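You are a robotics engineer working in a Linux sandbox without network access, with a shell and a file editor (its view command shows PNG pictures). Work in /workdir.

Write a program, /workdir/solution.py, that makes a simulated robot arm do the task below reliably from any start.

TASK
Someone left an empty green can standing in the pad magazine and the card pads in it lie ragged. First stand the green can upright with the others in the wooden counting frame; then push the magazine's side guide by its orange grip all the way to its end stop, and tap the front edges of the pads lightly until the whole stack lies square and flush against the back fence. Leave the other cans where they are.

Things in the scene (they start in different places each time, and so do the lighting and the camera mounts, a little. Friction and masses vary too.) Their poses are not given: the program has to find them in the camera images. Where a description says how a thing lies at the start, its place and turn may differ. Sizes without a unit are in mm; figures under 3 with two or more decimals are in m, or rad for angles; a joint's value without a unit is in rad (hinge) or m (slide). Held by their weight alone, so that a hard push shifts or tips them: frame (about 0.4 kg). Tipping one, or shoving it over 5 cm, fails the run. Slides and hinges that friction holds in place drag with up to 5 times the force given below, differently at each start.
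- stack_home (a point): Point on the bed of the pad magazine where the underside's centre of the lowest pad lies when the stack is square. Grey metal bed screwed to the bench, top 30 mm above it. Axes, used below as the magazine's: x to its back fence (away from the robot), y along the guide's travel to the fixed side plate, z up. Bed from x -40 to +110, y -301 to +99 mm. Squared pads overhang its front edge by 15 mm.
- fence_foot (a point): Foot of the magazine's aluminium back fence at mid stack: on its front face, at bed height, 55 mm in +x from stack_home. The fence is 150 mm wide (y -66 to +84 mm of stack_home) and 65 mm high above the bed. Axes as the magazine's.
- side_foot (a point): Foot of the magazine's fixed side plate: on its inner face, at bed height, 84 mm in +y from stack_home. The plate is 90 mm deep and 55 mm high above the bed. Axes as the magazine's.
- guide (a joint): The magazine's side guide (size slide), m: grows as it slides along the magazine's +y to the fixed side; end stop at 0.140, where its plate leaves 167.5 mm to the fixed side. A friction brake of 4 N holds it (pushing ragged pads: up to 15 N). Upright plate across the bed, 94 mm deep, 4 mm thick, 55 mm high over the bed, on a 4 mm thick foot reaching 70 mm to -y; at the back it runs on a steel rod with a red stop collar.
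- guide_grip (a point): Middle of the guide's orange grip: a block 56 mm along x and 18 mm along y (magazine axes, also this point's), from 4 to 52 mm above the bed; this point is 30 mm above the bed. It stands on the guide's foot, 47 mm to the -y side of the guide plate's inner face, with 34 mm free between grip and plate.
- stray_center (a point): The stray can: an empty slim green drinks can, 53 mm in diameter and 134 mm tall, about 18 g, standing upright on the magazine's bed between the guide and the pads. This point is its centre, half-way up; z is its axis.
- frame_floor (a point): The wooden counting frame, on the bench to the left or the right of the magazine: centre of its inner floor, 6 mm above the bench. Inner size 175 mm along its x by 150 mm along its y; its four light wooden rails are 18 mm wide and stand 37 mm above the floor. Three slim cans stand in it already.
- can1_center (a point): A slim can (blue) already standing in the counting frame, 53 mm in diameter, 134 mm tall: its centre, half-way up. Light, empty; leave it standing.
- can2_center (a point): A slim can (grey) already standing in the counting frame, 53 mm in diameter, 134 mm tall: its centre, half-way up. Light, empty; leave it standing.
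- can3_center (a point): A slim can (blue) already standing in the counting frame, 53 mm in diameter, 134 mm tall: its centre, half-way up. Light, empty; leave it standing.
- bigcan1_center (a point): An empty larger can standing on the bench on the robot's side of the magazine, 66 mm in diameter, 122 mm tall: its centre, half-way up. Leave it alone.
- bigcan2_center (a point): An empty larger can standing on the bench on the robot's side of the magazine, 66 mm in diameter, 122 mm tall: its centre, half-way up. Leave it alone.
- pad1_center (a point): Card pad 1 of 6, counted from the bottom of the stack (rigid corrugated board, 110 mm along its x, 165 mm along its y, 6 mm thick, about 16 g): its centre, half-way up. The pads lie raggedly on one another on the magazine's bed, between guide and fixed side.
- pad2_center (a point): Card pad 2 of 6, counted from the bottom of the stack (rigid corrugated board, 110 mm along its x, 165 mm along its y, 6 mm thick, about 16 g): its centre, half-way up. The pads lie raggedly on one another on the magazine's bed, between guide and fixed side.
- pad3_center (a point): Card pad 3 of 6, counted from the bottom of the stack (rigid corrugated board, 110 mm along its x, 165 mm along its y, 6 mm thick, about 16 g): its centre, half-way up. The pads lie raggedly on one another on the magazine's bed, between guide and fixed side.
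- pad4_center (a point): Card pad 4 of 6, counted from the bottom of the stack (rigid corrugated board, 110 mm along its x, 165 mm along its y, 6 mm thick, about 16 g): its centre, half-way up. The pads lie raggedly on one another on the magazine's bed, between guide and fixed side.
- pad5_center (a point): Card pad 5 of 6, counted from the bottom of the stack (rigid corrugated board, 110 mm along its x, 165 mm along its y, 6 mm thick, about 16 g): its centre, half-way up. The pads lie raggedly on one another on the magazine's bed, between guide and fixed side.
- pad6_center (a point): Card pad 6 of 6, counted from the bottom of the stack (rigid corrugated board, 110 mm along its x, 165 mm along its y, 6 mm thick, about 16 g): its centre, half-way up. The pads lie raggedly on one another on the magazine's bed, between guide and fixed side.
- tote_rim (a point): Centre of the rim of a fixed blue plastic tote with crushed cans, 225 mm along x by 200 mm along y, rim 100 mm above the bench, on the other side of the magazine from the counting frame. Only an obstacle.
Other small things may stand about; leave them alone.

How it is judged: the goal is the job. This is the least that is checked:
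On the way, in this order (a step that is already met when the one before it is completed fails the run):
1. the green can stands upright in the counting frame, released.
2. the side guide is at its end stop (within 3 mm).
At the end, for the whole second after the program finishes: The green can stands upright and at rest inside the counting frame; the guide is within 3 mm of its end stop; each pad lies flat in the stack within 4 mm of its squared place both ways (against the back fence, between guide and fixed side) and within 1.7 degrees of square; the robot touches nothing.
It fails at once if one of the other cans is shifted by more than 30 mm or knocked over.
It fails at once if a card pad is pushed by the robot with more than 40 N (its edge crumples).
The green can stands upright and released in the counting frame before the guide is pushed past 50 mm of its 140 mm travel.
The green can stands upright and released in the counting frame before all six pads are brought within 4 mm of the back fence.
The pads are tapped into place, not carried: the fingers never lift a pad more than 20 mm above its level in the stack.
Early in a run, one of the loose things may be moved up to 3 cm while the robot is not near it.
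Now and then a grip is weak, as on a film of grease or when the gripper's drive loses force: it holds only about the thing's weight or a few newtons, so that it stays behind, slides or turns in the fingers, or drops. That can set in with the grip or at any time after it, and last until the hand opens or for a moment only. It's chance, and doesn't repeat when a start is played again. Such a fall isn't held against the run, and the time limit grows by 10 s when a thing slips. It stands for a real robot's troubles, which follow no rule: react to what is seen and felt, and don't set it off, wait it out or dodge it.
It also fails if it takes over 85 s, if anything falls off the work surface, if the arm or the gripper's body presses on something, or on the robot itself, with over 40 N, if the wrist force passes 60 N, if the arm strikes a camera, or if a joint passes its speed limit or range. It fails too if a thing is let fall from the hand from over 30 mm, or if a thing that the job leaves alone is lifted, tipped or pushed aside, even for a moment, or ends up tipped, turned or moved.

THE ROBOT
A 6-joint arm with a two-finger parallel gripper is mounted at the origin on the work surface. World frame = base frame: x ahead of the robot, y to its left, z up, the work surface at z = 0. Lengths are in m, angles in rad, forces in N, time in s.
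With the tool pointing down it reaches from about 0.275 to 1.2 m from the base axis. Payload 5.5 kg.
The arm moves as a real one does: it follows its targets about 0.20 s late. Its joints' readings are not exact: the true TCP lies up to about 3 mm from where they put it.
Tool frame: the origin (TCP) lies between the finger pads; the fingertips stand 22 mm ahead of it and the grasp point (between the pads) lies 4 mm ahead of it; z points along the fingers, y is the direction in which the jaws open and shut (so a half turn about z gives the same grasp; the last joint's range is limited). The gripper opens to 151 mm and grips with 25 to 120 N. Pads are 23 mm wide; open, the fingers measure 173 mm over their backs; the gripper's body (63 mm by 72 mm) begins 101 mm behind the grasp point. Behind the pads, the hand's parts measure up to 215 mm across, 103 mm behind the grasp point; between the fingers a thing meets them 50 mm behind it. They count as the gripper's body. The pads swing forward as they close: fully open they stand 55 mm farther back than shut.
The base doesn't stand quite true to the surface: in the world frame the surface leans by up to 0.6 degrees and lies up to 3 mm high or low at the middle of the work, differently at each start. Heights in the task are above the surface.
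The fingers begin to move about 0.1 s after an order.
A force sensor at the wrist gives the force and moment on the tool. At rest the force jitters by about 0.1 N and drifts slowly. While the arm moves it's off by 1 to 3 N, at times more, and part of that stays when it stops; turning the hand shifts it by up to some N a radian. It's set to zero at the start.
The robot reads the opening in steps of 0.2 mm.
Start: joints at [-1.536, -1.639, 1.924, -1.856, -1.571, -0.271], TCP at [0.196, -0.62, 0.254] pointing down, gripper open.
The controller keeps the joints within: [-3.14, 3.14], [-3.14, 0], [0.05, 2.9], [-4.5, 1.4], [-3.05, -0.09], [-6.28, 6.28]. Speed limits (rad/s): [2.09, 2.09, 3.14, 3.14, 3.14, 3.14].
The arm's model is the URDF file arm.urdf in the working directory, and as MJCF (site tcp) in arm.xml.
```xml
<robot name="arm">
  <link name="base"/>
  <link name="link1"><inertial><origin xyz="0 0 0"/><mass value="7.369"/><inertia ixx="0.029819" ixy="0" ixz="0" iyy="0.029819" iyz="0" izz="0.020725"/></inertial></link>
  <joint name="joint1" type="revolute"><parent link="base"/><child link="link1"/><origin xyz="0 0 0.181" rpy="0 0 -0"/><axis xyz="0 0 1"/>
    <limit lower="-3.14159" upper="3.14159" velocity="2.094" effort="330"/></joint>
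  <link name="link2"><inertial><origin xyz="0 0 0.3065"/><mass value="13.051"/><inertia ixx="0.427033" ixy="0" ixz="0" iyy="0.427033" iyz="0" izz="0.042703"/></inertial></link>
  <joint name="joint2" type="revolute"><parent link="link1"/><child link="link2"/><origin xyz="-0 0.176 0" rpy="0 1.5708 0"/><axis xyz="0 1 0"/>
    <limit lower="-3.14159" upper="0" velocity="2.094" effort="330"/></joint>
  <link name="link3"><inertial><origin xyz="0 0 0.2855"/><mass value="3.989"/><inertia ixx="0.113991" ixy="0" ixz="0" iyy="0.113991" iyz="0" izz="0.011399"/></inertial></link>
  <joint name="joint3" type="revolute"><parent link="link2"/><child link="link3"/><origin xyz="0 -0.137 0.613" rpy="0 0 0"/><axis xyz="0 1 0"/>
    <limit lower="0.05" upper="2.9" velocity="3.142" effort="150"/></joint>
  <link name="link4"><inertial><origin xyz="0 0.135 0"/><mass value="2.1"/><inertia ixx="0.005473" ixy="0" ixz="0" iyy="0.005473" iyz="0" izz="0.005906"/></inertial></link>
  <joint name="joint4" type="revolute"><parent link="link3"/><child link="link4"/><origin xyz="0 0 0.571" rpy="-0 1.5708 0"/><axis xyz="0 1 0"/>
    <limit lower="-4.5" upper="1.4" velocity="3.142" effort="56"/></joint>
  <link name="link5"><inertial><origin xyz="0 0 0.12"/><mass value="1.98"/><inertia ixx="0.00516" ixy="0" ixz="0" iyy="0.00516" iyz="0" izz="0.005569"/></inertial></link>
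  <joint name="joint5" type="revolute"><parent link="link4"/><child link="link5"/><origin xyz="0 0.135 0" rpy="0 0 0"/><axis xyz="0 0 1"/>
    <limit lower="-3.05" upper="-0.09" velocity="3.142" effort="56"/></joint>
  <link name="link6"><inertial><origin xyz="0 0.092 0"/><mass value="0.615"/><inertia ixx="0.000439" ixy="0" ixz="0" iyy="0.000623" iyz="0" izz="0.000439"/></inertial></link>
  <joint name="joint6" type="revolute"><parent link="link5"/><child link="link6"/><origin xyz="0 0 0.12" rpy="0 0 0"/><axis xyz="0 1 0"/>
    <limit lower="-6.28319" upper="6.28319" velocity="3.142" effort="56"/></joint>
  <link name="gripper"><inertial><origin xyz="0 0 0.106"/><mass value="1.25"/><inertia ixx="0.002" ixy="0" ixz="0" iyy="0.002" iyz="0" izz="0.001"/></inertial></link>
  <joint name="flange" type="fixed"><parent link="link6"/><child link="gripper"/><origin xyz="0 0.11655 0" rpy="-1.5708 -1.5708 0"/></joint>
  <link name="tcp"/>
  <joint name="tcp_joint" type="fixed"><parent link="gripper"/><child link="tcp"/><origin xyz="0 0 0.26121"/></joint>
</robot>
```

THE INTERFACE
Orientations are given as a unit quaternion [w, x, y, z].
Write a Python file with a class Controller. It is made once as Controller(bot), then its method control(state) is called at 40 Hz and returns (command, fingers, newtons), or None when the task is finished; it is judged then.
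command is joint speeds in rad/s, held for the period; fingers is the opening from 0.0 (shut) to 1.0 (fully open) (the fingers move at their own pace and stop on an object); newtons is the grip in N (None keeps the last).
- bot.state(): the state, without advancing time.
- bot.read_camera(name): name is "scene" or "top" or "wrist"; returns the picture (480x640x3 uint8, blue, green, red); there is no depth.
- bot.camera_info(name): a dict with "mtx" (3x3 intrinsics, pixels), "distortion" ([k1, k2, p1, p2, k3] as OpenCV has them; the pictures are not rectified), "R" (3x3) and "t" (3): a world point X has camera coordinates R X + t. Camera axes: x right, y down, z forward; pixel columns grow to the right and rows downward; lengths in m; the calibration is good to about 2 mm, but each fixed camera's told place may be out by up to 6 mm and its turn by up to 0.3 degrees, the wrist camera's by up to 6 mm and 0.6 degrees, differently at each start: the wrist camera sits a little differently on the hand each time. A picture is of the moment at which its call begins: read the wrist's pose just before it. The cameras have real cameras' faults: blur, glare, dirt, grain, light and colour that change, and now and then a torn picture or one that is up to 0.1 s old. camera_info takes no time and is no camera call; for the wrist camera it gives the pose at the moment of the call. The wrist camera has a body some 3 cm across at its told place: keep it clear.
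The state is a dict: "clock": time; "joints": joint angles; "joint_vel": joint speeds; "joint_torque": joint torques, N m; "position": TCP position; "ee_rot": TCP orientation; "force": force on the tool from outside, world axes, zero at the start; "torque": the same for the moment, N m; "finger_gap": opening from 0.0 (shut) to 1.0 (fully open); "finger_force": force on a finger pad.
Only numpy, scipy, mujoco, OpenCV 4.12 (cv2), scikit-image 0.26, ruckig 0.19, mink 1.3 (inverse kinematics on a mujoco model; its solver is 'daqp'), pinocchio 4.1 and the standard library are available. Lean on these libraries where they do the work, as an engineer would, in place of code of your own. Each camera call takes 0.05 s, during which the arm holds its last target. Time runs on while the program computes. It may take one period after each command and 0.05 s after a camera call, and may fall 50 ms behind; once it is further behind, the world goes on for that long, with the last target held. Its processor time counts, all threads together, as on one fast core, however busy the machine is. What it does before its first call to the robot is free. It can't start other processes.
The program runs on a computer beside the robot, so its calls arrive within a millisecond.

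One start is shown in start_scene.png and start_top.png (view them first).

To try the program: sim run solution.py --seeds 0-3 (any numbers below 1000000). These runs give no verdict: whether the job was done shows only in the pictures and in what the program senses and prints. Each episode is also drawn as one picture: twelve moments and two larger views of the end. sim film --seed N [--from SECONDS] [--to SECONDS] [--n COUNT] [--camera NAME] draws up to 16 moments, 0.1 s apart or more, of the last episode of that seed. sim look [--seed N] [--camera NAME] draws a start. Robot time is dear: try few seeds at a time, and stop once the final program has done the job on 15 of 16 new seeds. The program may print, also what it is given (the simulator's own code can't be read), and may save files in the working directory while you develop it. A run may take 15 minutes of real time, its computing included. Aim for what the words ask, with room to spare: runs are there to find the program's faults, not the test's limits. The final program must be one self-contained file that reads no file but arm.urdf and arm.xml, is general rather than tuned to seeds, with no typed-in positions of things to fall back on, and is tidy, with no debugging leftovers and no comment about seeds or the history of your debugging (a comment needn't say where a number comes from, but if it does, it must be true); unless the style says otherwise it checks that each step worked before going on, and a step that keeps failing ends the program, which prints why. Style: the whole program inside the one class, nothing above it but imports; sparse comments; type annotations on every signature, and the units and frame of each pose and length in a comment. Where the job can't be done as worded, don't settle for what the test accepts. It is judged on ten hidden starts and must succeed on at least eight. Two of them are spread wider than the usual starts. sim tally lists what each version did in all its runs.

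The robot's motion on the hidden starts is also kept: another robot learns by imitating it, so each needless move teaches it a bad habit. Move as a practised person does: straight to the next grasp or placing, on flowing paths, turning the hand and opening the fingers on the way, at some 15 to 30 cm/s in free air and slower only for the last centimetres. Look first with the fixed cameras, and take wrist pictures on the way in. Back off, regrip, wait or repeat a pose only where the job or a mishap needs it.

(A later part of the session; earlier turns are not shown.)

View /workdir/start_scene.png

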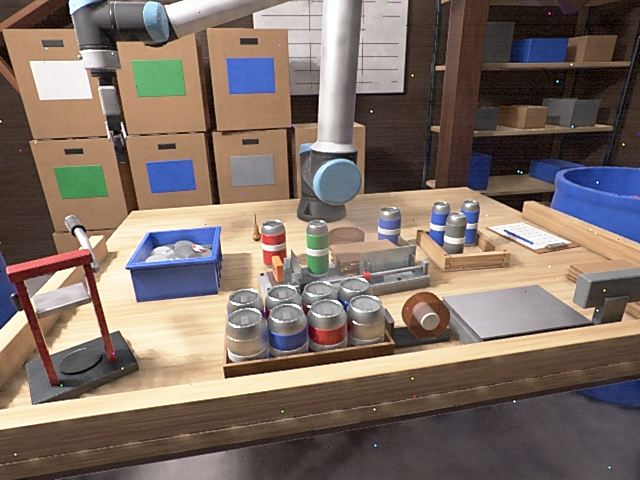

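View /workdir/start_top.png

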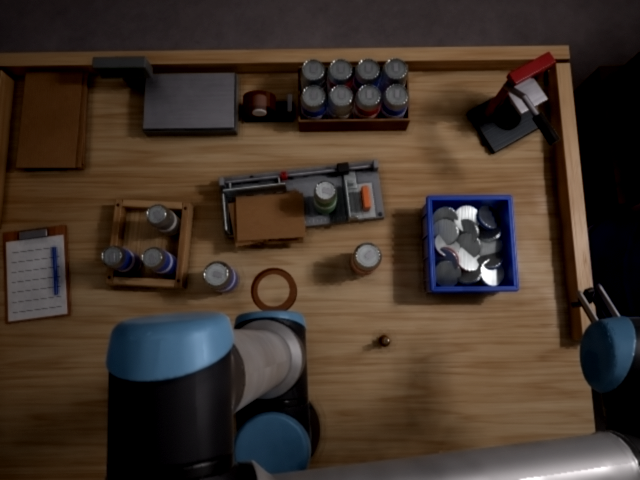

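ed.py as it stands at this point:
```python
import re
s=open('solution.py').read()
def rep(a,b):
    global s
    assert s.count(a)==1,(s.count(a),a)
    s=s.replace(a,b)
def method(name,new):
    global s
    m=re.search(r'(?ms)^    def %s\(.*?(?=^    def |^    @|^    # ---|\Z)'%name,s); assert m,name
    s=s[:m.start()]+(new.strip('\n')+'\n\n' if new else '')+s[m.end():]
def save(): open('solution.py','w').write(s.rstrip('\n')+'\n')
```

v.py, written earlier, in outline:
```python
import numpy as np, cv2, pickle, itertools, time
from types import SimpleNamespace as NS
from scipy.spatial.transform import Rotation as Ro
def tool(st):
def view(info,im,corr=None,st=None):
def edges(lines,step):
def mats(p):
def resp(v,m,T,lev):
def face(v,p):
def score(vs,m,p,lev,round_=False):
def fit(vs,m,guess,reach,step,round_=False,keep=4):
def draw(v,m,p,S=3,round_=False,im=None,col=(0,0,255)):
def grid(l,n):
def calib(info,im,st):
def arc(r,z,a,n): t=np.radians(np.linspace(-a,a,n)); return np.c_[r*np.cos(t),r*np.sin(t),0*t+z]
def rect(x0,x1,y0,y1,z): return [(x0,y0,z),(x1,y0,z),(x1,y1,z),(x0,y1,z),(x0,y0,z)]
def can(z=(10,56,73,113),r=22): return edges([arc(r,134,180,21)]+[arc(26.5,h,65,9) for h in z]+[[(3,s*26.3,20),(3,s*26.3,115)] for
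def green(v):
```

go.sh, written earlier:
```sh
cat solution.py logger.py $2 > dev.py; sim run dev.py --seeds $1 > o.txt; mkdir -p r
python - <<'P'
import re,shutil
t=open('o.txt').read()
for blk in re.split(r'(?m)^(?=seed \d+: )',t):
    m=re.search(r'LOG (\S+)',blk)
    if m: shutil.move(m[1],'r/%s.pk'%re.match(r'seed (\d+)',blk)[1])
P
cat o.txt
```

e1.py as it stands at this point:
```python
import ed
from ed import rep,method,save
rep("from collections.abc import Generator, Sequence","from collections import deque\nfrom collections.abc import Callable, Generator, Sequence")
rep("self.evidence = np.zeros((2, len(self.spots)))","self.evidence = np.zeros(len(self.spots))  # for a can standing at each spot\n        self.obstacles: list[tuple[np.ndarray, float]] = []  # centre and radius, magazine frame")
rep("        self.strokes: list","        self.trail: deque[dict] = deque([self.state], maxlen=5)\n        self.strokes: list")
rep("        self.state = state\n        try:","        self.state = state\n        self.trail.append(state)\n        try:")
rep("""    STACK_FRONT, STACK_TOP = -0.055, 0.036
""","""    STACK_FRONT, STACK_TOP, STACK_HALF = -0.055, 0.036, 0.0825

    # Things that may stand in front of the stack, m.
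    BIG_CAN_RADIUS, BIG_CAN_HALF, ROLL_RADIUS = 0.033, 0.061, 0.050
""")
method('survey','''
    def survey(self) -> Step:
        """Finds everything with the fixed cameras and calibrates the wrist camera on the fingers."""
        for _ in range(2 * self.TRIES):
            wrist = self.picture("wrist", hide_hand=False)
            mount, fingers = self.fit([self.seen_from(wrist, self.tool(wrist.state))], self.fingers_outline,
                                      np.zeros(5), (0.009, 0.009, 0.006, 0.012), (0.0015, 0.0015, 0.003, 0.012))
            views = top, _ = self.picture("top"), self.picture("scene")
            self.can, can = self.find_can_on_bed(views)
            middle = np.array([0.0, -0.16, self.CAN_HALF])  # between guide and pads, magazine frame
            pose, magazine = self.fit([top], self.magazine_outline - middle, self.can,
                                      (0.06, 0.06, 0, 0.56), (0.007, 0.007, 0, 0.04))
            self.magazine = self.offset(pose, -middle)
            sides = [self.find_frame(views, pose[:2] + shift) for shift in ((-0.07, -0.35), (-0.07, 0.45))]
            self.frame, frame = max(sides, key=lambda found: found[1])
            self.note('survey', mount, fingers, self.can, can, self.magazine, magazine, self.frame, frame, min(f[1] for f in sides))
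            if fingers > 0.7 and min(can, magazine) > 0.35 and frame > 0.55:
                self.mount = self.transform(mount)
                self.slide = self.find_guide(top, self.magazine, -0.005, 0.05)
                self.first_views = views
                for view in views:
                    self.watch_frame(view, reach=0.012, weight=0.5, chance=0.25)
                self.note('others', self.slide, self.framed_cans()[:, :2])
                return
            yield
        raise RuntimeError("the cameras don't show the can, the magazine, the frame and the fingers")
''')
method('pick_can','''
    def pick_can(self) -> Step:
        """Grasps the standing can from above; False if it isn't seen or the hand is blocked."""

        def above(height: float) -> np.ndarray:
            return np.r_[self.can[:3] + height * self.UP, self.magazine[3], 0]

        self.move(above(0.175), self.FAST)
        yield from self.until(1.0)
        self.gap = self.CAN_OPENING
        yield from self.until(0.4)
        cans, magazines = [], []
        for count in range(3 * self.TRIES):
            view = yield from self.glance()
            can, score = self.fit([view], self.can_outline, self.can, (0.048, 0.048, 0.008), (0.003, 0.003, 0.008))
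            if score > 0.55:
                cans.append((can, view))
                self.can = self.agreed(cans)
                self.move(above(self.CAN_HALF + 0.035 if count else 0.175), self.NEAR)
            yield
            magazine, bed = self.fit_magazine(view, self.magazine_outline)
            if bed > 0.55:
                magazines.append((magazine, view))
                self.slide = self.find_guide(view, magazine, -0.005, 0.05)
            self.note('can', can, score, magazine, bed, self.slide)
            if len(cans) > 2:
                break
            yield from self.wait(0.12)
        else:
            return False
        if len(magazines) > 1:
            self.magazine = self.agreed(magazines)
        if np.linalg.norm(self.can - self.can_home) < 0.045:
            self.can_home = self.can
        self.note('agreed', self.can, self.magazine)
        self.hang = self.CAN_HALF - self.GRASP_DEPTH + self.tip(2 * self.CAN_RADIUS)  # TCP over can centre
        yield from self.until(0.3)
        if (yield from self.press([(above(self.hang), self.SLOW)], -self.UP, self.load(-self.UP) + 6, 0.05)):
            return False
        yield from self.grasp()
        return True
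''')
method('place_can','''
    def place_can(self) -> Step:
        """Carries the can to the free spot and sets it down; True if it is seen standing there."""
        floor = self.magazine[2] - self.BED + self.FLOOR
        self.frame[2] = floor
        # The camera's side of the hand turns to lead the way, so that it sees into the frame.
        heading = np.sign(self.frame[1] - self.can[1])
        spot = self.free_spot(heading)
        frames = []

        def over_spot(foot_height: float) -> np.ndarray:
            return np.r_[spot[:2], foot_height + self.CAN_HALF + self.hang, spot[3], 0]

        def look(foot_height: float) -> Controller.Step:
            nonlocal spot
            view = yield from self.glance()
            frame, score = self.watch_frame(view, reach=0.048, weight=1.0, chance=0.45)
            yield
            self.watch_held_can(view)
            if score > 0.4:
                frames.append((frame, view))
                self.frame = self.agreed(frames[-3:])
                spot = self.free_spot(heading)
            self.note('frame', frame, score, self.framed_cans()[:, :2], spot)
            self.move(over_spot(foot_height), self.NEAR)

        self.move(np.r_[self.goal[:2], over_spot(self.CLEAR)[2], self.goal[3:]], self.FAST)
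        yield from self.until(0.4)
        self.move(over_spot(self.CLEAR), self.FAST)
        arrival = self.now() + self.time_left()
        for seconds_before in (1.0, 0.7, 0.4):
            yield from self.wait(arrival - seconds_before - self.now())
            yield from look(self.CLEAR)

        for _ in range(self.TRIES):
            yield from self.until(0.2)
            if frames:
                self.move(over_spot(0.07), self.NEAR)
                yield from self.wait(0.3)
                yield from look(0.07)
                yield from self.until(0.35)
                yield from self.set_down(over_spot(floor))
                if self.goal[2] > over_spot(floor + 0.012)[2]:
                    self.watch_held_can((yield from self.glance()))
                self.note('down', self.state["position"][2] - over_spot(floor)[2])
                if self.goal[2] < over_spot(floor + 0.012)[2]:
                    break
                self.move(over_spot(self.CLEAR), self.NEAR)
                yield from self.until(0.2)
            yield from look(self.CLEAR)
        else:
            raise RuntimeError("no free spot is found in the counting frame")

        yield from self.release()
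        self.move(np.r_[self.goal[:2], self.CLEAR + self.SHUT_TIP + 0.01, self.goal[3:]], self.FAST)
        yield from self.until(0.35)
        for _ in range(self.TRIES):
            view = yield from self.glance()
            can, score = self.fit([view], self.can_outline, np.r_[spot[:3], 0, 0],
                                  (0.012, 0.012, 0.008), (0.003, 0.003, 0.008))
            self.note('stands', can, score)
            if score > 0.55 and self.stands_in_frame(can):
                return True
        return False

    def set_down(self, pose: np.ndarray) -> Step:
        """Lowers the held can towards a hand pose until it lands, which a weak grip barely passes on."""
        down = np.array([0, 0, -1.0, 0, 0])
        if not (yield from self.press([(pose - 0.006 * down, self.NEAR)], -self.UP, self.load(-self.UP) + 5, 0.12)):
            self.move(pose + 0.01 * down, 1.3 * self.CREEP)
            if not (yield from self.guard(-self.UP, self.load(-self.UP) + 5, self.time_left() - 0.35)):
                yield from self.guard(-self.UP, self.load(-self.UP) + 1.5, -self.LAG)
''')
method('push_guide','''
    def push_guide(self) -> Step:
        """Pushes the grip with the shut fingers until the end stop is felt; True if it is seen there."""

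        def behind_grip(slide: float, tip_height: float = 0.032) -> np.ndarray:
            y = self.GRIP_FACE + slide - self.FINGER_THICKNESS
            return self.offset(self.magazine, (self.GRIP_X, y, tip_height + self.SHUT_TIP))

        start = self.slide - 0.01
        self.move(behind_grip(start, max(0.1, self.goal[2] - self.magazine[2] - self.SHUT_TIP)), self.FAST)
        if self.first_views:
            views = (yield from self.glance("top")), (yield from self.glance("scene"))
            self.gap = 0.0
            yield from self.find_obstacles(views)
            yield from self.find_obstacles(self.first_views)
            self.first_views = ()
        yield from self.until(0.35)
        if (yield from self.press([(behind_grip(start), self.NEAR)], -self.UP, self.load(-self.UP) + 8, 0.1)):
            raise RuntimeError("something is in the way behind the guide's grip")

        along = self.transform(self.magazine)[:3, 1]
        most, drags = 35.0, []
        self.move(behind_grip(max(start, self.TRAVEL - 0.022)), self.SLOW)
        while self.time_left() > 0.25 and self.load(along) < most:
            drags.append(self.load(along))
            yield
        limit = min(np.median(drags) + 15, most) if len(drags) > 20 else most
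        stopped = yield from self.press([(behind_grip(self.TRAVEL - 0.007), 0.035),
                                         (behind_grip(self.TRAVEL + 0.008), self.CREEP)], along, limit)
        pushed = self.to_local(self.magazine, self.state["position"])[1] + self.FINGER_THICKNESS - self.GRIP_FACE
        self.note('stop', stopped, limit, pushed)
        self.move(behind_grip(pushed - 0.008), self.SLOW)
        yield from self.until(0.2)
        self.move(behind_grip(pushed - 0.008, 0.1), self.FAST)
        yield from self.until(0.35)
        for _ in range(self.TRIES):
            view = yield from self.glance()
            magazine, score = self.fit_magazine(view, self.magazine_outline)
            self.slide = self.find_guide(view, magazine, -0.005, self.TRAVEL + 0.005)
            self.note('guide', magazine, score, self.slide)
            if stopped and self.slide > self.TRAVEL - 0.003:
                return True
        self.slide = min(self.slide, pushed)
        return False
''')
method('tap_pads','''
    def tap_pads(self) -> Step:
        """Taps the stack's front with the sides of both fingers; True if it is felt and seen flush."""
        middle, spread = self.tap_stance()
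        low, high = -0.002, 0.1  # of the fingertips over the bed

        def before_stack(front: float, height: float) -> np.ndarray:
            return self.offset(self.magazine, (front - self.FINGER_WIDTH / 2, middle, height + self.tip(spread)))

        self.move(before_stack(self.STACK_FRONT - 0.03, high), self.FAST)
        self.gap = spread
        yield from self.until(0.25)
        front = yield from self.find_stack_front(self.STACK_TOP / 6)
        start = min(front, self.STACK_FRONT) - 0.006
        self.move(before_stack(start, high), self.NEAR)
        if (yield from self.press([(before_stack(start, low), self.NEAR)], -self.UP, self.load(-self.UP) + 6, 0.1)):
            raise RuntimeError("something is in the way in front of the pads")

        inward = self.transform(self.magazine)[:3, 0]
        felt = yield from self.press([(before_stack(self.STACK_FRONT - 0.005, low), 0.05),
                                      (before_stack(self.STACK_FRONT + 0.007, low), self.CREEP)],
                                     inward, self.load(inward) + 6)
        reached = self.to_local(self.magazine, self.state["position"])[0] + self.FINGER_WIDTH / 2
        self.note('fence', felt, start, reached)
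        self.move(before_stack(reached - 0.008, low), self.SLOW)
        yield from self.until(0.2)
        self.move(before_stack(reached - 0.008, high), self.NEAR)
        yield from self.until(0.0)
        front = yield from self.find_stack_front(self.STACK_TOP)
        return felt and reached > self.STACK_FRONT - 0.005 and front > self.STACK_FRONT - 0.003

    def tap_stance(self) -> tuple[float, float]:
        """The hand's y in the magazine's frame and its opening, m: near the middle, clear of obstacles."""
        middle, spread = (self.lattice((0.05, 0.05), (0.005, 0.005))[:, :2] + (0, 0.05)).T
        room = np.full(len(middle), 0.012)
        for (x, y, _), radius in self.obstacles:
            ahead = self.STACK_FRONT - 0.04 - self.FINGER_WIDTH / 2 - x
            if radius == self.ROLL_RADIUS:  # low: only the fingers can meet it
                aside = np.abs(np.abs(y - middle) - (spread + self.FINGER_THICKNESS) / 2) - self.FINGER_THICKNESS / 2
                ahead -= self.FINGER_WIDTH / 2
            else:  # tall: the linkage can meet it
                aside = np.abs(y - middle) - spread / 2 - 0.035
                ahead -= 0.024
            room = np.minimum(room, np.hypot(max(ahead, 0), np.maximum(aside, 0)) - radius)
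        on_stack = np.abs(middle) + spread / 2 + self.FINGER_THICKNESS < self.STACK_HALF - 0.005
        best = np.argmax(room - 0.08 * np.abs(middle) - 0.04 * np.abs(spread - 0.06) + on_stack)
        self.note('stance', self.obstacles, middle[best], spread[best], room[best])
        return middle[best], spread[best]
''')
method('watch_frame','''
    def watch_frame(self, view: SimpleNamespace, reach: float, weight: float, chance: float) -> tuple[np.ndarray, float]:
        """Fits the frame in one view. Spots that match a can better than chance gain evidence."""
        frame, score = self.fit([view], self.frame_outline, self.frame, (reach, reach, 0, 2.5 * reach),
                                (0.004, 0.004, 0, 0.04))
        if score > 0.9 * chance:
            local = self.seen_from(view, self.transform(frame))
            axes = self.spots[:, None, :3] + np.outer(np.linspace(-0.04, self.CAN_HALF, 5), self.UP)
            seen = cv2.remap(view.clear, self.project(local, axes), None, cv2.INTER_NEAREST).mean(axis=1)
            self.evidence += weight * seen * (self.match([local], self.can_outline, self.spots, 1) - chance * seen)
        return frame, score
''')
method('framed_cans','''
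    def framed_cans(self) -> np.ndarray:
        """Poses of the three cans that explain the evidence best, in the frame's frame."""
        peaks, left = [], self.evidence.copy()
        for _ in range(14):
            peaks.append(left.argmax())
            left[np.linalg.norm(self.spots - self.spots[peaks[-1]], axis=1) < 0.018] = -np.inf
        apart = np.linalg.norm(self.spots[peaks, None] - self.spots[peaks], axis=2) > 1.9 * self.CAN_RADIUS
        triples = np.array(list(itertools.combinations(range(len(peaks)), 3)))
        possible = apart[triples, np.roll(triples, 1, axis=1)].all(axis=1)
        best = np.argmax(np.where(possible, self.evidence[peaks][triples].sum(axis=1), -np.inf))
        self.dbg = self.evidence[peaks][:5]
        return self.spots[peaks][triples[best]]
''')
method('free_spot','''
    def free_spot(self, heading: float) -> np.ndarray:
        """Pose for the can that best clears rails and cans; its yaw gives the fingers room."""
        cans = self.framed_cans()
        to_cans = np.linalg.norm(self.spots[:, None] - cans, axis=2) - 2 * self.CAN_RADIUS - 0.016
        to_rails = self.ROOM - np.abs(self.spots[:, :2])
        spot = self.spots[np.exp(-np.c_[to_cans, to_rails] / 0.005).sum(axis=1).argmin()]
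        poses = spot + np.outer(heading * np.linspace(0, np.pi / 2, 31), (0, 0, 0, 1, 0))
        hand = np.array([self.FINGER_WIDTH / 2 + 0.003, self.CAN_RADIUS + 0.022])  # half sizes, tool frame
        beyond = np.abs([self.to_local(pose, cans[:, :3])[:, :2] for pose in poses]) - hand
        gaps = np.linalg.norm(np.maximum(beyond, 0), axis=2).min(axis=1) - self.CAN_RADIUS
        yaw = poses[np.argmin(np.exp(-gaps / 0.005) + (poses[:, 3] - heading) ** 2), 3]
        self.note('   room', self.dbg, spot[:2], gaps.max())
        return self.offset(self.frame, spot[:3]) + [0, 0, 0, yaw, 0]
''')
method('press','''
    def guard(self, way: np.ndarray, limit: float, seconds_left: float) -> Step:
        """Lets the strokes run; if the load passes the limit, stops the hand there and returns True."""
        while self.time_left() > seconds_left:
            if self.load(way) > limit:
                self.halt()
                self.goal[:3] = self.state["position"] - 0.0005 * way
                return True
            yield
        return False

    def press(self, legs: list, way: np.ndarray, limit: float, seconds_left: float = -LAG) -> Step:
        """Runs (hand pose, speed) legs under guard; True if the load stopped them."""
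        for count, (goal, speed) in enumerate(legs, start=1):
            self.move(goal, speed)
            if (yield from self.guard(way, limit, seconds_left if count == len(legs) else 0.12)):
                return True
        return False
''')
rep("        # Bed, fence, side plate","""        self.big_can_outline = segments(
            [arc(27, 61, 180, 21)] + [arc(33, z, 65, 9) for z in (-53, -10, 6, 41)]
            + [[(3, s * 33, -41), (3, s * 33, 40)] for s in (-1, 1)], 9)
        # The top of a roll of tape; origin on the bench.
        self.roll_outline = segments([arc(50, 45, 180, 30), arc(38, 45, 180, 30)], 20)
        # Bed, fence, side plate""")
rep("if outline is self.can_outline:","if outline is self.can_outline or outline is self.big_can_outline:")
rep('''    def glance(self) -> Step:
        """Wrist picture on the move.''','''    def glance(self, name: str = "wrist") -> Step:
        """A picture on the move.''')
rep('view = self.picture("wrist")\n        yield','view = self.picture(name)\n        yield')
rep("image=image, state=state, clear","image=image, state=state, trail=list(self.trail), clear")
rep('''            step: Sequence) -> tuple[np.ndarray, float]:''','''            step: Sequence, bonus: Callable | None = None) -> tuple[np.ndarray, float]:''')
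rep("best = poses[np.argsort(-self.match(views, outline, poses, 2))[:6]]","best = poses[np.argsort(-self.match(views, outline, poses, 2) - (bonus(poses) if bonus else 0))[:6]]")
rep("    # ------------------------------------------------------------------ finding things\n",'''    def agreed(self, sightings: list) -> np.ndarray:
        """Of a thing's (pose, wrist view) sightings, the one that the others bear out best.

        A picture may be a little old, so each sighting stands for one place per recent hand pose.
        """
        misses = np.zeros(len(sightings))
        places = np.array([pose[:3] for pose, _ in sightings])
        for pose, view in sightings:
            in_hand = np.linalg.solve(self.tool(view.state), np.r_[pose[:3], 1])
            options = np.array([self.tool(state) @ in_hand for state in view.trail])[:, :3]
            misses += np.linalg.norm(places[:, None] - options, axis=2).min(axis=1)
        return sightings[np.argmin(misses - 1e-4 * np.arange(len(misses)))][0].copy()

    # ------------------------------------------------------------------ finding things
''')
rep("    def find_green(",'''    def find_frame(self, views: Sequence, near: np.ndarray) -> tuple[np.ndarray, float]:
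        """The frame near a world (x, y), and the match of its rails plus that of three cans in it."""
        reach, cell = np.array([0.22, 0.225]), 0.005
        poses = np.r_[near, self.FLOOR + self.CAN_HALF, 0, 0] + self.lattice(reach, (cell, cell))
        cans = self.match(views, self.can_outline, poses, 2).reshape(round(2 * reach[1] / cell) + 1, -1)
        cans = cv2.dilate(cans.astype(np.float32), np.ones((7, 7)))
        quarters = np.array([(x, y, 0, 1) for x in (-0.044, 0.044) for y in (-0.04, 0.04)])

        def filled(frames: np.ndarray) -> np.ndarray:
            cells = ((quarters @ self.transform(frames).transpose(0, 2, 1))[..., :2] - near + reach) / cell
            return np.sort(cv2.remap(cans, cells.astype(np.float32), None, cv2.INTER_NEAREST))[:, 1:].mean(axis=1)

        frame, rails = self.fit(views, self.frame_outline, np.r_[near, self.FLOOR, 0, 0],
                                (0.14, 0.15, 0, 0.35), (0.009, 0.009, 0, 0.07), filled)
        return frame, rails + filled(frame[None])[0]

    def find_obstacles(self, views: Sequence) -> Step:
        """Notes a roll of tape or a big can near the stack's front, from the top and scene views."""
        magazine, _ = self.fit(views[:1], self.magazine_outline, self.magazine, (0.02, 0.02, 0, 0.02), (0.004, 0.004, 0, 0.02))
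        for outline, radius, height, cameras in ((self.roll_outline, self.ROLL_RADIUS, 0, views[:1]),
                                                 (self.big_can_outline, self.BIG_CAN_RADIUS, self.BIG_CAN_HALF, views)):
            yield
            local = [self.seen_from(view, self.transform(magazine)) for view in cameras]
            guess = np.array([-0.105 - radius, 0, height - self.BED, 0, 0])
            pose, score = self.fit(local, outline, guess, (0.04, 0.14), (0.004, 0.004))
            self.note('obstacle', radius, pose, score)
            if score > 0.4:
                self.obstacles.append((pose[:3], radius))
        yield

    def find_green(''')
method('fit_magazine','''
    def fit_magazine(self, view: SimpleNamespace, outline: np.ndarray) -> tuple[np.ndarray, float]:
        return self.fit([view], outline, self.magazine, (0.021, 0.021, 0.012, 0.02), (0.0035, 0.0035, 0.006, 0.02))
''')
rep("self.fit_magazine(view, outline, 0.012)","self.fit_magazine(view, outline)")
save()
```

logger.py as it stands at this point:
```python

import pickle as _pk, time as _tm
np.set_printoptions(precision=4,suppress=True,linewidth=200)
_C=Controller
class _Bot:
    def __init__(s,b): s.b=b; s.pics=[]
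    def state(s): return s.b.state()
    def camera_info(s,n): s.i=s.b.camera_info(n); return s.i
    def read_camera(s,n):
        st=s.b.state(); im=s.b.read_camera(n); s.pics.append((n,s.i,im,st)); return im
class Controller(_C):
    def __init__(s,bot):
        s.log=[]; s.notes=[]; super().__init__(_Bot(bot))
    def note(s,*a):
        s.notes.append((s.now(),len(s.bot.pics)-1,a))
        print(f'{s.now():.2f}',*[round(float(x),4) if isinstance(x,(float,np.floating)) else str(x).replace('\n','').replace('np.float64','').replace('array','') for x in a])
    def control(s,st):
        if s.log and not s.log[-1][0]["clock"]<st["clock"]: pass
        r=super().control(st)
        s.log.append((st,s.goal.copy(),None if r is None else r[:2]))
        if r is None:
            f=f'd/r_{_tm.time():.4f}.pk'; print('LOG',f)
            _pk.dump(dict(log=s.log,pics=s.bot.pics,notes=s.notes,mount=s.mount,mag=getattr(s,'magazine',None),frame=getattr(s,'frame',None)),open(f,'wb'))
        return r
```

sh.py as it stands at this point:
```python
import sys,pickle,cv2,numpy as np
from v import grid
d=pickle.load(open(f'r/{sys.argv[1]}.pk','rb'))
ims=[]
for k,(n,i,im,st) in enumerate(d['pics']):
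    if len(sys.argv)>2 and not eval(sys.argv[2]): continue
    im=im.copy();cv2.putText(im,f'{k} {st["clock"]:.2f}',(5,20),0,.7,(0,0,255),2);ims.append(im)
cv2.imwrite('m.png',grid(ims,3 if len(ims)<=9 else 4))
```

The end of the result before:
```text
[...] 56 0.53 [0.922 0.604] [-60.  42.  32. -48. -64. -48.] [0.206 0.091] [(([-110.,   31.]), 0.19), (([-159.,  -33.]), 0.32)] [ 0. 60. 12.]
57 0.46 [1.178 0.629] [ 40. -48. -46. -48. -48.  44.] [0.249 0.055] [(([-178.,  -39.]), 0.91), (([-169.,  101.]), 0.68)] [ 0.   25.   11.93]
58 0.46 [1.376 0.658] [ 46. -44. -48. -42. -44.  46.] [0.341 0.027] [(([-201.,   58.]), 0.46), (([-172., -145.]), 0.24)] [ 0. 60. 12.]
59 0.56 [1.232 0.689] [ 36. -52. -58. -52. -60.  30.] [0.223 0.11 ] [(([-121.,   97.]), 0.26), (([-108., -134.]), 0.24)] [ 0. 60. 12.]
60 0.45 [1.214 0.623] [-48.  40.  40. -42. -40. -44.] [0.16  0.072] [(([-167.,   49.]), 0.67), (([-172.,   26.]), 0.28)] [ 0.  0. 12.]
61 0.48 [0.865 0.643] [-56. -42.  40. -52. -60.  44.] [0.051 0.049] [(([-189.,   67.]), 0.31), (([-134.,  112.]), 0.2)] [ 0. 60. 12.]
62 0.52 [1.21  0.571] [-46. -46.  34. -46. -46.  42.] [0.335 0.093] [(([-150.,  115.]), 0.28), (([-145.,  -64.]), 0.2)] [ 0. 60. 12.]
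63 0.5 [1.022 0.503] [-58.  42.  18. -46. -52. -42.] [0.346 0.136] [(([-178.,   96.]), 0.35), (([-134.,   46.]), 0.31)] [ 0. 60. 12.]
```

```bash
cd /workdir; cat > e1.py <<'E'
from ed import rep,method,save
rep("""            pose, magazine = self.fit([top], self.magazine_outline - middle, self.can,
                                      (0.06, 0.06, 0, 0.56), (0.007, 0.007, 0, 0.04))
            self.magazine = self.offset(pose, -middle)
""","""            pose, _ = self.fit([top], self.magazine_outline - middle, self.can,
                               (0.06, 0.06, 0, 0.56), (0.006, 0.006, 0, 0.035))
            self.magazine = self.offset(pose, -middle)
            self.magazine, magazine = self.fit_magazine(top, self.magazine_outline, 0.0)
""")
rep("magazine, _ = self.fit(views[:1], self.magazine_outline, self.magazine, (0.02, 0.02, 0, 0.02), (0.004, 0.004, 0, 0.02))","magazine, _ = self.fit_magazine(views[0], self.magazine_outline, 0.0)")
method('fit_magazine','''
    def fit_magazine(self, view: SimpleNamespace, outline: np.ndarray, rise: float = 0.012) -> tuple[np.ndarray, float]:
        """The magazine near where it is believed to be, up to `rise` m higher or lower."""
        return self.fit([view], outline, self.magazine, (0.024, 0.024, rise, 0.02), (0.004, 0.004, rise / 2, 0.02))
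''')
save()
E
python e1.py
cat > logger.py <<'E'

import pickle as _pk, time as _tm
np.set_printoptions(precision=4,suppress=True,linewidth=200)
_C=Controller
class _Bot:
    def __init__(s,b,f): s.b=b; s.n=0; s.f=f
    def state(s): return s.b.state()
    def camera_info(s,n): s.i=s.b.camera_info(n); return s.i
    def read_camera(s,n):
        st=s.b.state(); im=s.b.read_camera(n); _pk.dump(('pic',(n,s.i,im,st)),s.f); s.f.flush(); s.n+=1; return im
class Controller(_C):
    def __init__(s,bot):
        f=f'd/r_{_tm.time():.4f}.pk'; print('LOG',f); s.f=open(f,'wb'); super().__init__(_Bot(bot,s.f))
    def note(s,*a):
        print(f'{s.now():.2f} #{s.bot.n-1}',*[round(float(x),4) if isinstance(x,(float,np.floating)) else ' '.join(str(x).replace('np.float64','').replace('array','').split()) for x in a])
    def control(s,st):
        r=super().control(st)
        _pk.dump(('log',(st,s.goal.copy(),None if r is None else r[:2],getattr(s,'magazine',None),s.mount)),s.f); s.f.flush()
        return r
E
cat >> v.py <<'E'
def loadrun(seed):
    d=dict(pics=[],log=[]);f=open(f'r/{seed}.pk','rb')
    while True:
        try: k,x=pickle.load(f)
        except Exception: break
        if k=='pic': d['pics'].append(x)
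        else: d['log'].append(x[:3]); d['mag']=x[3]; d['mount']=x[4]
    return d
E
sed -i "s/d=pickle.load(open(f'r\/{sys.argv\[1\]}.pk','rb'))/d=loadrun(sys.argv[1])/; s/from v import grid/from v import */" sh.py fl.py
cat > exp.py <<'E'
_L=Controller
class Controller(_L):
    def run(s):
        yield from super().run()
        mid,sp=s.tap_stance(); inward=s.transform(s.magazine)[:3,0]
        B=lambda f,h:s.offset(s.magazine,(f-.0115,mid,h+s.tip(sp)))
        for h in (0.022,0.008,-0.002,-0.008,-0.014):
            s.move(B(-.061,h),.15); yield from s.settle()
            yield from s.press([(B(-.048,h),.005)],inward,s.load(inward)+4)
            s.note('PROBE',h,s.to_local(s.magazine,s.state['position'])[0]+.0115)
            s.move(B(-.061,h),.05); yield from s.settle()
        s.move(B(-.061,.15),.2); yield from s.settle(); s.gap=0
        s.move(s.offset(s.magazine,(10e-3,-.22,.17)),.25); yield from s.settle()
        s.move(s.offset(s.magazine,(10e-3,-.22,.03)),.2); yield from s.settle()
        yield from s.press([(s.offset(s.magazine,(10e-3,-.22,.01)),.006)],-s.UP,s.load(-s.UP)+3)
        s.note('BED',s.state['position'][2]-.022,s.magazine[2])
        s.move(s.offset(s.magazine,(10e-3,-.22,.2)),.25); yield from s.settle(); s.gap=.151
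        s.move(s.offset(s.magazine,(-.02,0,.15))+[0,0,0,np.pi,0]*np.array(-1.)+[0,0,0,0,0.35],.25); yield from s.settle()
        s.picture('wrist')
E
bash go.sh 5,37,52,26 exp.py | grep -v "held\|room"
```

```text
seed 5: ran (26.57 s, 0.37 s of it while the program computed)
  peaks (forces smoothed over 0.04 s; joint_speed as a share of its limit): {'wrist_N': 20.57, 'joint_speed': 0.34}
  printed:
    LOG d/r_1799225424.9480.pk
    0.52 #2 survey [0.0053 0.0018 0.0036 0.0025 0. ] 1.2815 [ 0.4501 -0.0368 0.097 0. 0. ] 0.7571 [ 0.4791 0.1103 0.03 -0.1248 0. ] 0.857 [ 0.3433 0.3707 0.006 -0.1428 0. ] 0.9725 0.7725
    0.52 #2 others 0.032 [[-0.058 0.048] [ 0.038 -0.046] [-0.052 -0.044]]
    3.02 #3 can [ 0.4549 -0.0359 0.102 0. 0. ] 1.0078 [ 0.4752 0.1133 0.0278 -0.1056 0. ] 0.5749 0.0275
    3.27 #4 can [ 0.4576 -0.0291 0.1011 0. 0. ] 0.8437 [ 0.4727 0.0844 0.0283 -0.0944 0. ] 0.7299 -0.0005
    3.52 #5 can [ 0.4549 -0.0361 0.1011 0. 0. ] 0.9439 [ 0.4755 0.1122 0.028 -0.107 0. ] 1.0021 0.0285
    3.52 #5 agreed [ 0.4549 -0.0361 0.1011 0. 0. ] [ 0.4727 0.0844 0.0283 -0.0944 0. ]
    4.99 #5 grasped 52.3373 24.7047
    6.82 #6 frame [ 0.3398 0.3709 0.0043 -0.132 0. ] 0.4301 [[ 0.036 -0.044] [-0.058 0.048] [-0.056 -0.044]] [0.3802 0.4018 0.0713 0.8105 0. ]
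    7.12 #7 frame [ 0.3404 0.3713 0.0043 -0.1236 0. ] 0.5958 [[ 0.036 -0.046] [-0.058 0.046] [-0.056 -0.044]] [0.3806 0.4026 0.0713 0.8189 0. ]
    7.42 #8 frame [ 0.3415 0.3712 0.0043 -0.1316 0. ] 0.4961 [[-0.058 0.046] [ 0.036 -0.046] [-0.056 -0.044]] [0.3806 0.4026 0.0713 0.8189 0. ]
    8.02 #9 frame [ 0.3427 0.3693 0.0043 -0.1368 0. ] 0.6843 [[-0.058 0.046] [ 0.036 -0.046] [-0.056 -0.044]] [0.382 0.4021 0.0713 0.8109 0. ]
    9.32 #9 down 0.0031
    10.02 #10 stands [0.3806 0.402 0.0703 0. 0. ] 0.8026
    10.24 #12 obstacle 0.05 [-0.184 -0.0914 -0.03 0. 0. ] 0.8896
    10.27 #12 obstacle 0.033 [-0.1841 0.0665 0.031 0. 0. ] 0.4279
    10.32 #12 obstacle 0.05 [-0.176 -0.0882 -0.03 0. 0. ] 0.5933
    10.34 #12 obstacle 0.033 [-0.1841 0.0698 0.031 0. 0. ] 0.3422
    16.87 #12 stop False 15.8595 0.1472
    17.59 #13 guide [ 0.4756 0.1046 0.018 -0.1098 0. ] 0.4156 0.1345
    17.69 #14 guide [ 0.4712 0.0748 0.0276 -0.1062 0. ] 0.4511 0.1415
    17.79 #15 guide [ 0.4714 0.0765 0.0274 -0.1072 0. ] 0.4757 0.1405
    20.67 #15 stop False 35.0 0.1474
    21.39 #16 guide [ 0.4714 0.0783 0.0277 -0.1052 0. ] 0.4101 0.1375
    21.49 #17 guide [ 0.4714 0.0759 0.0273 -0.1064 0. ] 0.4517 0.141
    21.59 #18 guide [ 0.4713 0.0751 0.0316 -0.1076 0. ] 0.4665 0.1425
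    24.34 #18 stop False 35.0 0.1475
    25.07 #19 guide [ 0.4752 0.1114 0.0364 -0.1064 0. ] 0.4976 0.12
    25.17 #20 guide [ 0.4714 0.0762 0.0268 -0.107 0. ] 0.4461 0.141
    25.27 #21 guide [ 0.4715 0.0755 0.0325 -0.1084 0. ] 0.4549 0.142
    Stopped: the guide doesn't reach its end stop
seed 37: ran (48.19 s, 0.49 s of it while the program computed)
  peaks (forces smoothed over 0.04 s; joint_speed as a share of its limit): {'wrist_N': 31.66, 'joint_speed': 0.48}
  printed:
    LOG d/r_1799225424.5970.pk
    0.64 #2 survey [-0.0007 -0.0008 0.0047 -0.0017 0. ] 1.3187 [ 0.4854 -0.0757 0.097 0. 0. ] 0.6164 [0.4537 0.0828 0.03 0.1022 0. ] 0.7246 [ 0.3582 -0.435 0.006 -0.1281 0. ] 1.1904 0.6014
    0.64 #2 others 0.008 [[-0.046 0.038] [ 0.046 -0.04 ] [-0.046 -0.046]]
    3.07 #3 can [ 0.4809 -0.08 0.1021 0. 0. ] 0.9671 [0.4555 0.0815 0.0293 0.1068 0. ] 0.6435 0.0035
    3.32 #4 can [ 0.4832 -0.0811 0.1131 0. 0. ] 1.0511 [0.4561 0.08 0.0256 0.1036 0. ] 0.8084 0.005
    3.57 #5 can [ 0.4825 -0.0801 0.1076 0. 0. ] 1.0845 [0.4561 0.08 0.0268 0.1014 0. ] 1.0387 0.0055
    3.57 #5 agreed [ 0.4825 -0.0801 0.1076 0. 0. ] [0.4561 0.08 0.0268 0.1014 0. ]
    4.97 #5 grasped 52.1581 24.3714
    6.37 #6 frame [ 0.353 -0.4408 0.0028 -0.1341 0. ] 0.5801 [[-0.048 0.036] [ 0.046 -0.04 ] [-0.046 -0.048]] [ 0.3978 -0.4084 0.0698 -1.0242 0. ]
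    6.67 #7 frame [ 0.3436 -0.4465 0.0028 -0.1685 0. ] 0.5914 [[-0.048 0.038] [-0.046 -0.048] [ 0.048 -0.044]] [ 0.3975 -0.4104 0.0698 -1.0242 0. ]
    6.97 #8 frame [ 0.339 -0.4544 0.0028 -0.1941 0. ] 0.5583 [[-0.048 0.038] [-0.048 -0.048] [ 0.048 -0.044]] [ 0.3975 -0.4104 0.0698 -1.0242 0. ]
    7.47 #9 frame [ 0.3533 -0.4392 0.0028 -0.1325 0. ] 0.592 [[-0.048 0.038] [-0.046 -0.046] [ 0.048 -0.044]] [ 0.3977 -0.4088 0.0698 -1.0226 0. ]
    8.67 #9 down 0.0047
    9.32 #10 stands [ 0.3977 -0.4086 0.0824 0. 0. ] 0.9833
    9.54 #12 obstacle 0.05 [-0.1648 -0.0679 -0.03 0. 0. ] 0.8409
    9.57 #12 obstacle 0.033 [-0.1164 0.1178 0.031 0. 0. ] 0.6839
    9.62 #12 obstacle 0.05 [-0.1586 -0.067 -0.03 0. 0. ] 0.8379
    9.64 #12 obstacle 0.033 [-0.1166 0.1176 0.031 0. 0. ] 0.6911
    14.72 #12 stop True 25.0229 0.1425
    15.42 #13 guide [0.4552 0.08 0.028 0.1016 0. ] 0.5933 0.141
    15.42 #13 stance [(([-0.1648, -0.0679, -0.03 ]), 0.05), (([-0.1164, 0.1178, 0.031 ]), 0.033), (([-0.1586, -0.067 , -0.03 ]), 0.05), (([-0.1166, 0.1176, 0.031 ]), 0.033)] 0.0 0.015 0.012
    16.44 #14 front [0.4499 0.0884 0.0256 0.1006 0. ] 0.7259 -0.0835 [-0.0825 0. 0.006 0. 0. ] 1.4897
    18.67 #14 fence True -0.0895 -0.0565
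    19.94 #15 front [0.4543 0.0776 0.0116 0.0966 0. ] 0.5659 -0.0585 [-0.058 0. 0.036 0. 0. ] 1.5812
    19.94 #15 stance [(([-0.1648, -0.0679, -0.03 ]), 0.05), (([-0.1164, 0.1178, 0.031 ]), 0.033), (([-0.1586, -0.067 , -0.03 ]), 0.05), (([-0.1166, 0.1176, 0.031 ]), 0.033)] 0.0 0.015 0.012
    20.32 #16 front [0.4448 0.0801 0.0265 0.0998 0. ] 0.5463 -0.053 [-0.0525 0. 0.006 -0.008 0. ] 1.422
    21.94 #16 fence True -0.061 -0.0565
    23.22 #17 front [0.4531 0.0794 0.021 0.1058 0. ] 0.6135 -0.055 [-0.0545 0. 0.036 -0.008 0. ] 1.4962
    Done: the can is in the frame, the guide is at its stop and the stack is square.
    23.52 #17 stance [(([-0.1648, -0.0679, -0.03 ]), 0.05), (([-0.1164, 0.1178, 0.031 ]), 0.033), (([-0.1586, -0.067 , -0.03 ]), 0.05), (([-0.1166, 0.1176, 0.031 ]), 0.033)] 0.0 0.015 0.012
    25.87 #17 PROBE 0.022 -0.0565
    28.37 #17 PROBE 0.008 -0.0565
    30.87 #17 PROBE -0.002 -0.0566
    33.12 #17 PROBE -0.008 -0.0575
    35.32 #17 PROBE -0.014 -0.0575
    41.82 #17 BED 0.0285 0.0268
seed 52: ran (48.12 s, 0.19 s of it while the program computed)
  peaks (forces smoothed over 0.04 s; joint_speed as a share of its limit): {'wrist_N': 30.44, 'joint_speed': 0.48}
  printed:
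    LOG d/r_1799225424.7058.pk
    0.34 #2 survey [-0.0029 -0.0005 0.0048 -0.0016 0. ] 1.3407 [ 0.5292 -0.1474 0.097 0. 0. ] 0.5662 [ 0.5734 -0.0013 0.03 -0.2288 0. ] 0.7318 [ 0.4477 -0.4968 0.006 -0.1428 0. ] 1.2788 0.5243
    0.34 #2 others 0.0025 [[-0.05 0.042] [ 0.04 -0.042] [-0.05 -0.044]]
    2.64 #3 can [ 0.5297 -0.1508 0.0985 0. 0. ] 0.9976 [ 0.5731 0.0046 0.0242 -0.2466 0. ] 0.5625 0.0015
    2.89 #4 can [ 0.5304 -0.152 0.1025 0. 0. ] 1.0689 [ 0.5728 0.0037 0.0253 -0.2466 0. ] 0.7353 0.0025
    3.14 #5 can [ 0.5301 -0.152 0.1006 0. 0. ] 1.1538 [ 0.573 0.0036 0.0276 -0.2488 0. ] 0.9646 0.0015
    3.14 #5 agreed [ 0.5301 -0.152 0.1006 0. 0. ] [ 0.5728 0.0037 0.0253 -0.2466 0. ]
    4.59 #5 grasped 52.3373 25.0146
    5.94 #6 frame [ 0.4425 -0.4907 0.0013 -0.148 0. ] 0.5701 [[-0.05 0.042] [ 0.04 -0.042] [-0.05 -0.044]] [ 0.4876 -0.459 0.0683 -1.0905 0. ]
    6.24 #7 frame [ 0.4428 -0.49 0.0013 -0.1488 0. ] 0.5917 [[-0.05 0.042] [ 0.042 -0.042] [-0.05 -0.046]] [ 0.488 -0.4583 0.0683 -1.0913 0. ]
    6.54 #8 frame [ 0.4433 -0.4894 0.0013 -0.152 0. ] 0.6229 [[-0.05 0.042] [-0.05 -0.046] [ 0.042 -0.042]] [ 0.488 -0.4583 0.0683 -1.0913 0. ]
    7.04 #9 frame [ 0.4444 -0.4887 0.0013 -0.1444 0. ] 0.681 [[-0.05 0.042] [-0.05 -0.046] [ 0.042 -0.044]] [ 0.4883 -0.4599 0.0683 -1.0945 0. ]
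    8.82 #9 down -0.0023
    9.54 #10 stands [ 0.4888 -0.46 0.0703 0. 0. ] 0.9267
    9.77 #12 obstacle 0.05 [-0.1283 0.0581 -0.03 0. 0. ] 0.5792
    9.79 #12 obstacle 0.033 [-0.1289 0.0588 0.031 0. 0. ] 0.548
    9.84 #12 obstacle 0.05 [-0.1273 0.0574 -0.03 0. 0. ] 0.5199
    9.87 #12 obstacle 0.033 [-0.1321 0.0576 0.031 0. 0. ] 0.5444
    14.52 #12 stop True 27.1117 0.14
    15.22 #13 guide [ 0.5734 0.0018 0.0355 -0.2496 0. ] 0.5708 0.1405
    15.22 #13 stance [(([-0.1283, 0.0581, -0.03 ]), 0.05), (([-0.1289, 0.0588, 0.031 ]), 0.033), (([-0.1273, 0.0574, -0.03 ]), 0.05), (([-0.1321, 0.0576, 0.031 ]), 0.033)] -0.025 0.005 0.012
    16.17 #14 front [ 0.573 0.0035 0.0274 -0.2474 0. ] 0.721 -0.0885 [-0.0875 0. 0.006 -0.032 0. ] 1.0217
    18.77 #14 fence True -0.0945 -0.0542
    20.04 #15 front [ 0.5717 0.0021 0.022 -0.245 0. ] 0.7235 -0.0565 [-0.056 0. 0.036 -0.008 0. ] 1.5581
    Done: the can is in the frame, the guide is at its stop and the stack is square.
    20.34 #15 stance [(([-0.1283, 0.0581, -0.03 ]), 0.05), (([-0.1289, 0.0588, 0.031 ]), 0.033), (([-0.1273, 0.0574, -0.03 ]), 0.05), (([-0.1321, 0.0576, 0.031 ]), 0.033)] -0.025 0.005 0.012
    23.32 #15 PROBE 0.022 -0.0533
    26.54 #15 PROBE 0.008 -0.0534
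    29.59 #15 PROBE -0.002 -0.0542
    32.49 #15 PROBE -0.008 -0.0544
    35.39 #15 PROBE -0.014 -0.0544
    41.74 #15 BED 0.0279 0.0253
seed 26: ran (58.3 s, 0.97 s of it while the program computed)
  peaks (forces smoothed over 0.04 s; joint_speed as a share of its limit): {'wrist_N': 25.96, 'joint_speed': 0.47}
  printed:
    LOG d/r_1799225424.9049.pk
    0.34 #2 survey [-0.0034 -0.0011 -0.0008 0.0016 0. ] 1.4065 [ 0.4858 -0.0883 0.097 0. 0. ] 0.8038 [0.4501 0.0651 0.03 0.0974 0. ] 0.8914 [ 0.3897 0.3834 0.006 -0.1008 0. ] 1.1483 0.7013
    0.34 #2 others 0.0185 [[-0.058 -0.052] [ 0.042 -0.052] [-0.046 0.044]]
    2.74 #3 can [ 0.4793 -0.0869 0.0993 0. 0. ] 0.8835 [0.4519 0.0645 0.0287 0.1062 0. ] 0.697 0.014
    2.99 #4 can [ 0.4796 -0.0878 0.1012 0. 0. ] 0.9394 [0.4519 0.0633 0.0267 0.1046 0. ] 0.9434 0.0155
    3.24 #5 can [ 0.4797 -0.0881 0.1031 0. 0. ] 1.1029 [0.4517 0.0633 0.0271 0.1026 0. ] 1.1479 0.0155
    3.24 #5 agreed [ 0.4796 -0.0878 0.1012 0. 0. ] [0.4517 0.0633 0.0271 0.1026 0. ]
    4.72 #5 grasped 52.1581 25.2384
    5.37 #5 SLIPPED
    6.54 #8 green [ 0.49 -0.096 0.06 ] 1.6135
    6.92 #8 loose [ 0.479 -0.0868 0.1029 0. 0. ] 1.0703
    7.38 #11 green [ 0.49 -0.096 0.06 ] 1.6222
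    7.78 #11 loose [ 0.4792 -0.0869 0.1041 0. 0. ] 1.0872
    8.03 #12 can [ 0.4791 -0.0869 0.1034 0. 0. ] 1.0847 [0.4515 0.0634 0.0269 0.1018 0. ] 1.1505 0.0155
    8.28 #13 can [ 0.479 -0.0867 0.102 0. 0. ] 1.0362 [0.4517 0.0631 0.0269 0.1018 0. ] 1.157 0.0155
    8.53 #14 can [ 0.4787 -0.0868 0.1009 0. 0. ] 1.0482 [0.4517 0.0633 0.0269 0.1026 0. ] 1.1618 0.0155
    8.53 #14 agreed [ 0.4791 -0.0869 0.1034 0. 0. ] [0.4517 0.0633 0.0269 0.1026 0. ]
    10.00 #14 grasped 52.1581 25.1893
    12.00 #15 frame [ 0.3853 0.4003 0.0029 -0.0768 0. ] 0.4894 [[ 0.046 -0.042] [-0.058 -0.042] [-0.046 0.044]] [0.4301 0.4349 0.0699 0.8133 0. ]
    12.30 #16 frame [ 0.3931 0.3828 0.0029 -0.0992 0. ] 0.653 [[-0.058 -0.042] [ 0.046 -0.042] [-0.048 0.044]] [0.4367 0.4167 0.0699 0.7909 0. ]
    12.60 #17 frame [ 0.3933 0.3828 0.0029 -0.1036 0. ] 0.5553 [[-0.048 0.042] [-0.058 -0.042] [ 0.046 -0.042]] [0.437 0.4165 0.0699 0.7865 0. ]
    13.18 #18 frame [ 0.3937 0.3818 0.0029 -0.102 0. ] 0.6821 [[ 0.046 -0.042] [-0.048 0.042] [-0.058 -0.042]] [0.437 0.4165 0.0699 0.7865 0. ]
    15.05 #18 down -0.0037
    15.78 #19 stands [0.4379 0.4165 0.0712 0. 0. ] 1.0223
    16.00 #21 obstacle 0.05 [-0.1676 -0.0138 -0.03 0. 0. ] 0.9046
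    16.02 #21 obstacle 0.033 [-0.1724 -0.0216 0.031 0. 0. ] 0.3957
    16.07 #21 obstacle 0.05 [-0.1651 -0.0138 -0.03 0. 0. ] 0.6976
    16.10 #21 obstacle 0.033 [-0.1666 -0.0196 0.031 0. 0. ] 0.3876
    22.07 #21 stop True 19.4665 0.1397
    22.77 #22 guide [0.4525 0.0621 0.0264 0.1018 0. ] 0.6431 0.1405
    22.77 #22 stance [(([-0.1676, -0.0138, -0.03 ]), 0.05), (([-0.1651, -0.0138, -0.03 ]), 0.05)] -0.01 0.09 0.012
    23.77 #23 front [0.4521 0.0633 0.0262 0.1035 0. ] 0.6423 -0.076 [-0.0755 0. 0.006 0.008 0. ] 1.4968
    26.07 #23 fence True -0.082 -0.0546
    27.35 #24 front [0.4519 0.0594 0.0138 0.0988 0. ] 0.5778 -0.0595 [-0.059 0. 0.036 0.008 0. ] 1.7001
    27.35 #24 stance [(([-0.1676, -0.0138, -0.03 ]), 0.05), (([-0.1651, -0.0138, -0.03 ]), 0.05)] -0.01 0.09 0.012
    27.73 #25 front [0.4488 0.0607 0.0206 0.1145 0. ] 0.5653 -0.063 [-0.0625 0. 0.006 0. 0. ] 1.6841
    29.77 #25 fence True -0.069 -0.0546
    31.05 #26 front [0.4508 0.061 0.0211 0.1032 0. ] 0.6059 -0.0565 [-0.056 0. 0.036 0.008 0. ] 1.7478
    Done: the can is in the frame, the guide is at its stop and the stack is square.
    31.35 #26 stance [(([-0.1676, -0.0138, -0.03 ]), 0.05), (([-0.1651, -0.0138, -0.03 ]), 0.05)] -0.01 0.09 0.012
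    34.10 #26 PROBE 0.022 -0.0545
    37.02 #26 PROBE 0.008 -0.0547
    39.90 #26 PROBE -0.002 -0.0547
    42.55 #26 PROBE -0.008 -0.0556
    45.15 #26 PROBE -0.014 -0.0557
    51.92 #26 BED 0.0271 0.0269
seed 5 drawn, picture: /workdir/pics/film_76_5.png
seed 26 drawn, picture: /workdir/pics/film_76_26.png
seed 37 drawn, picture: /workdir/pics/film_76_37.png
seed 52 drawn, picture: /workdir/pics/film_76_52.png
4 run
```

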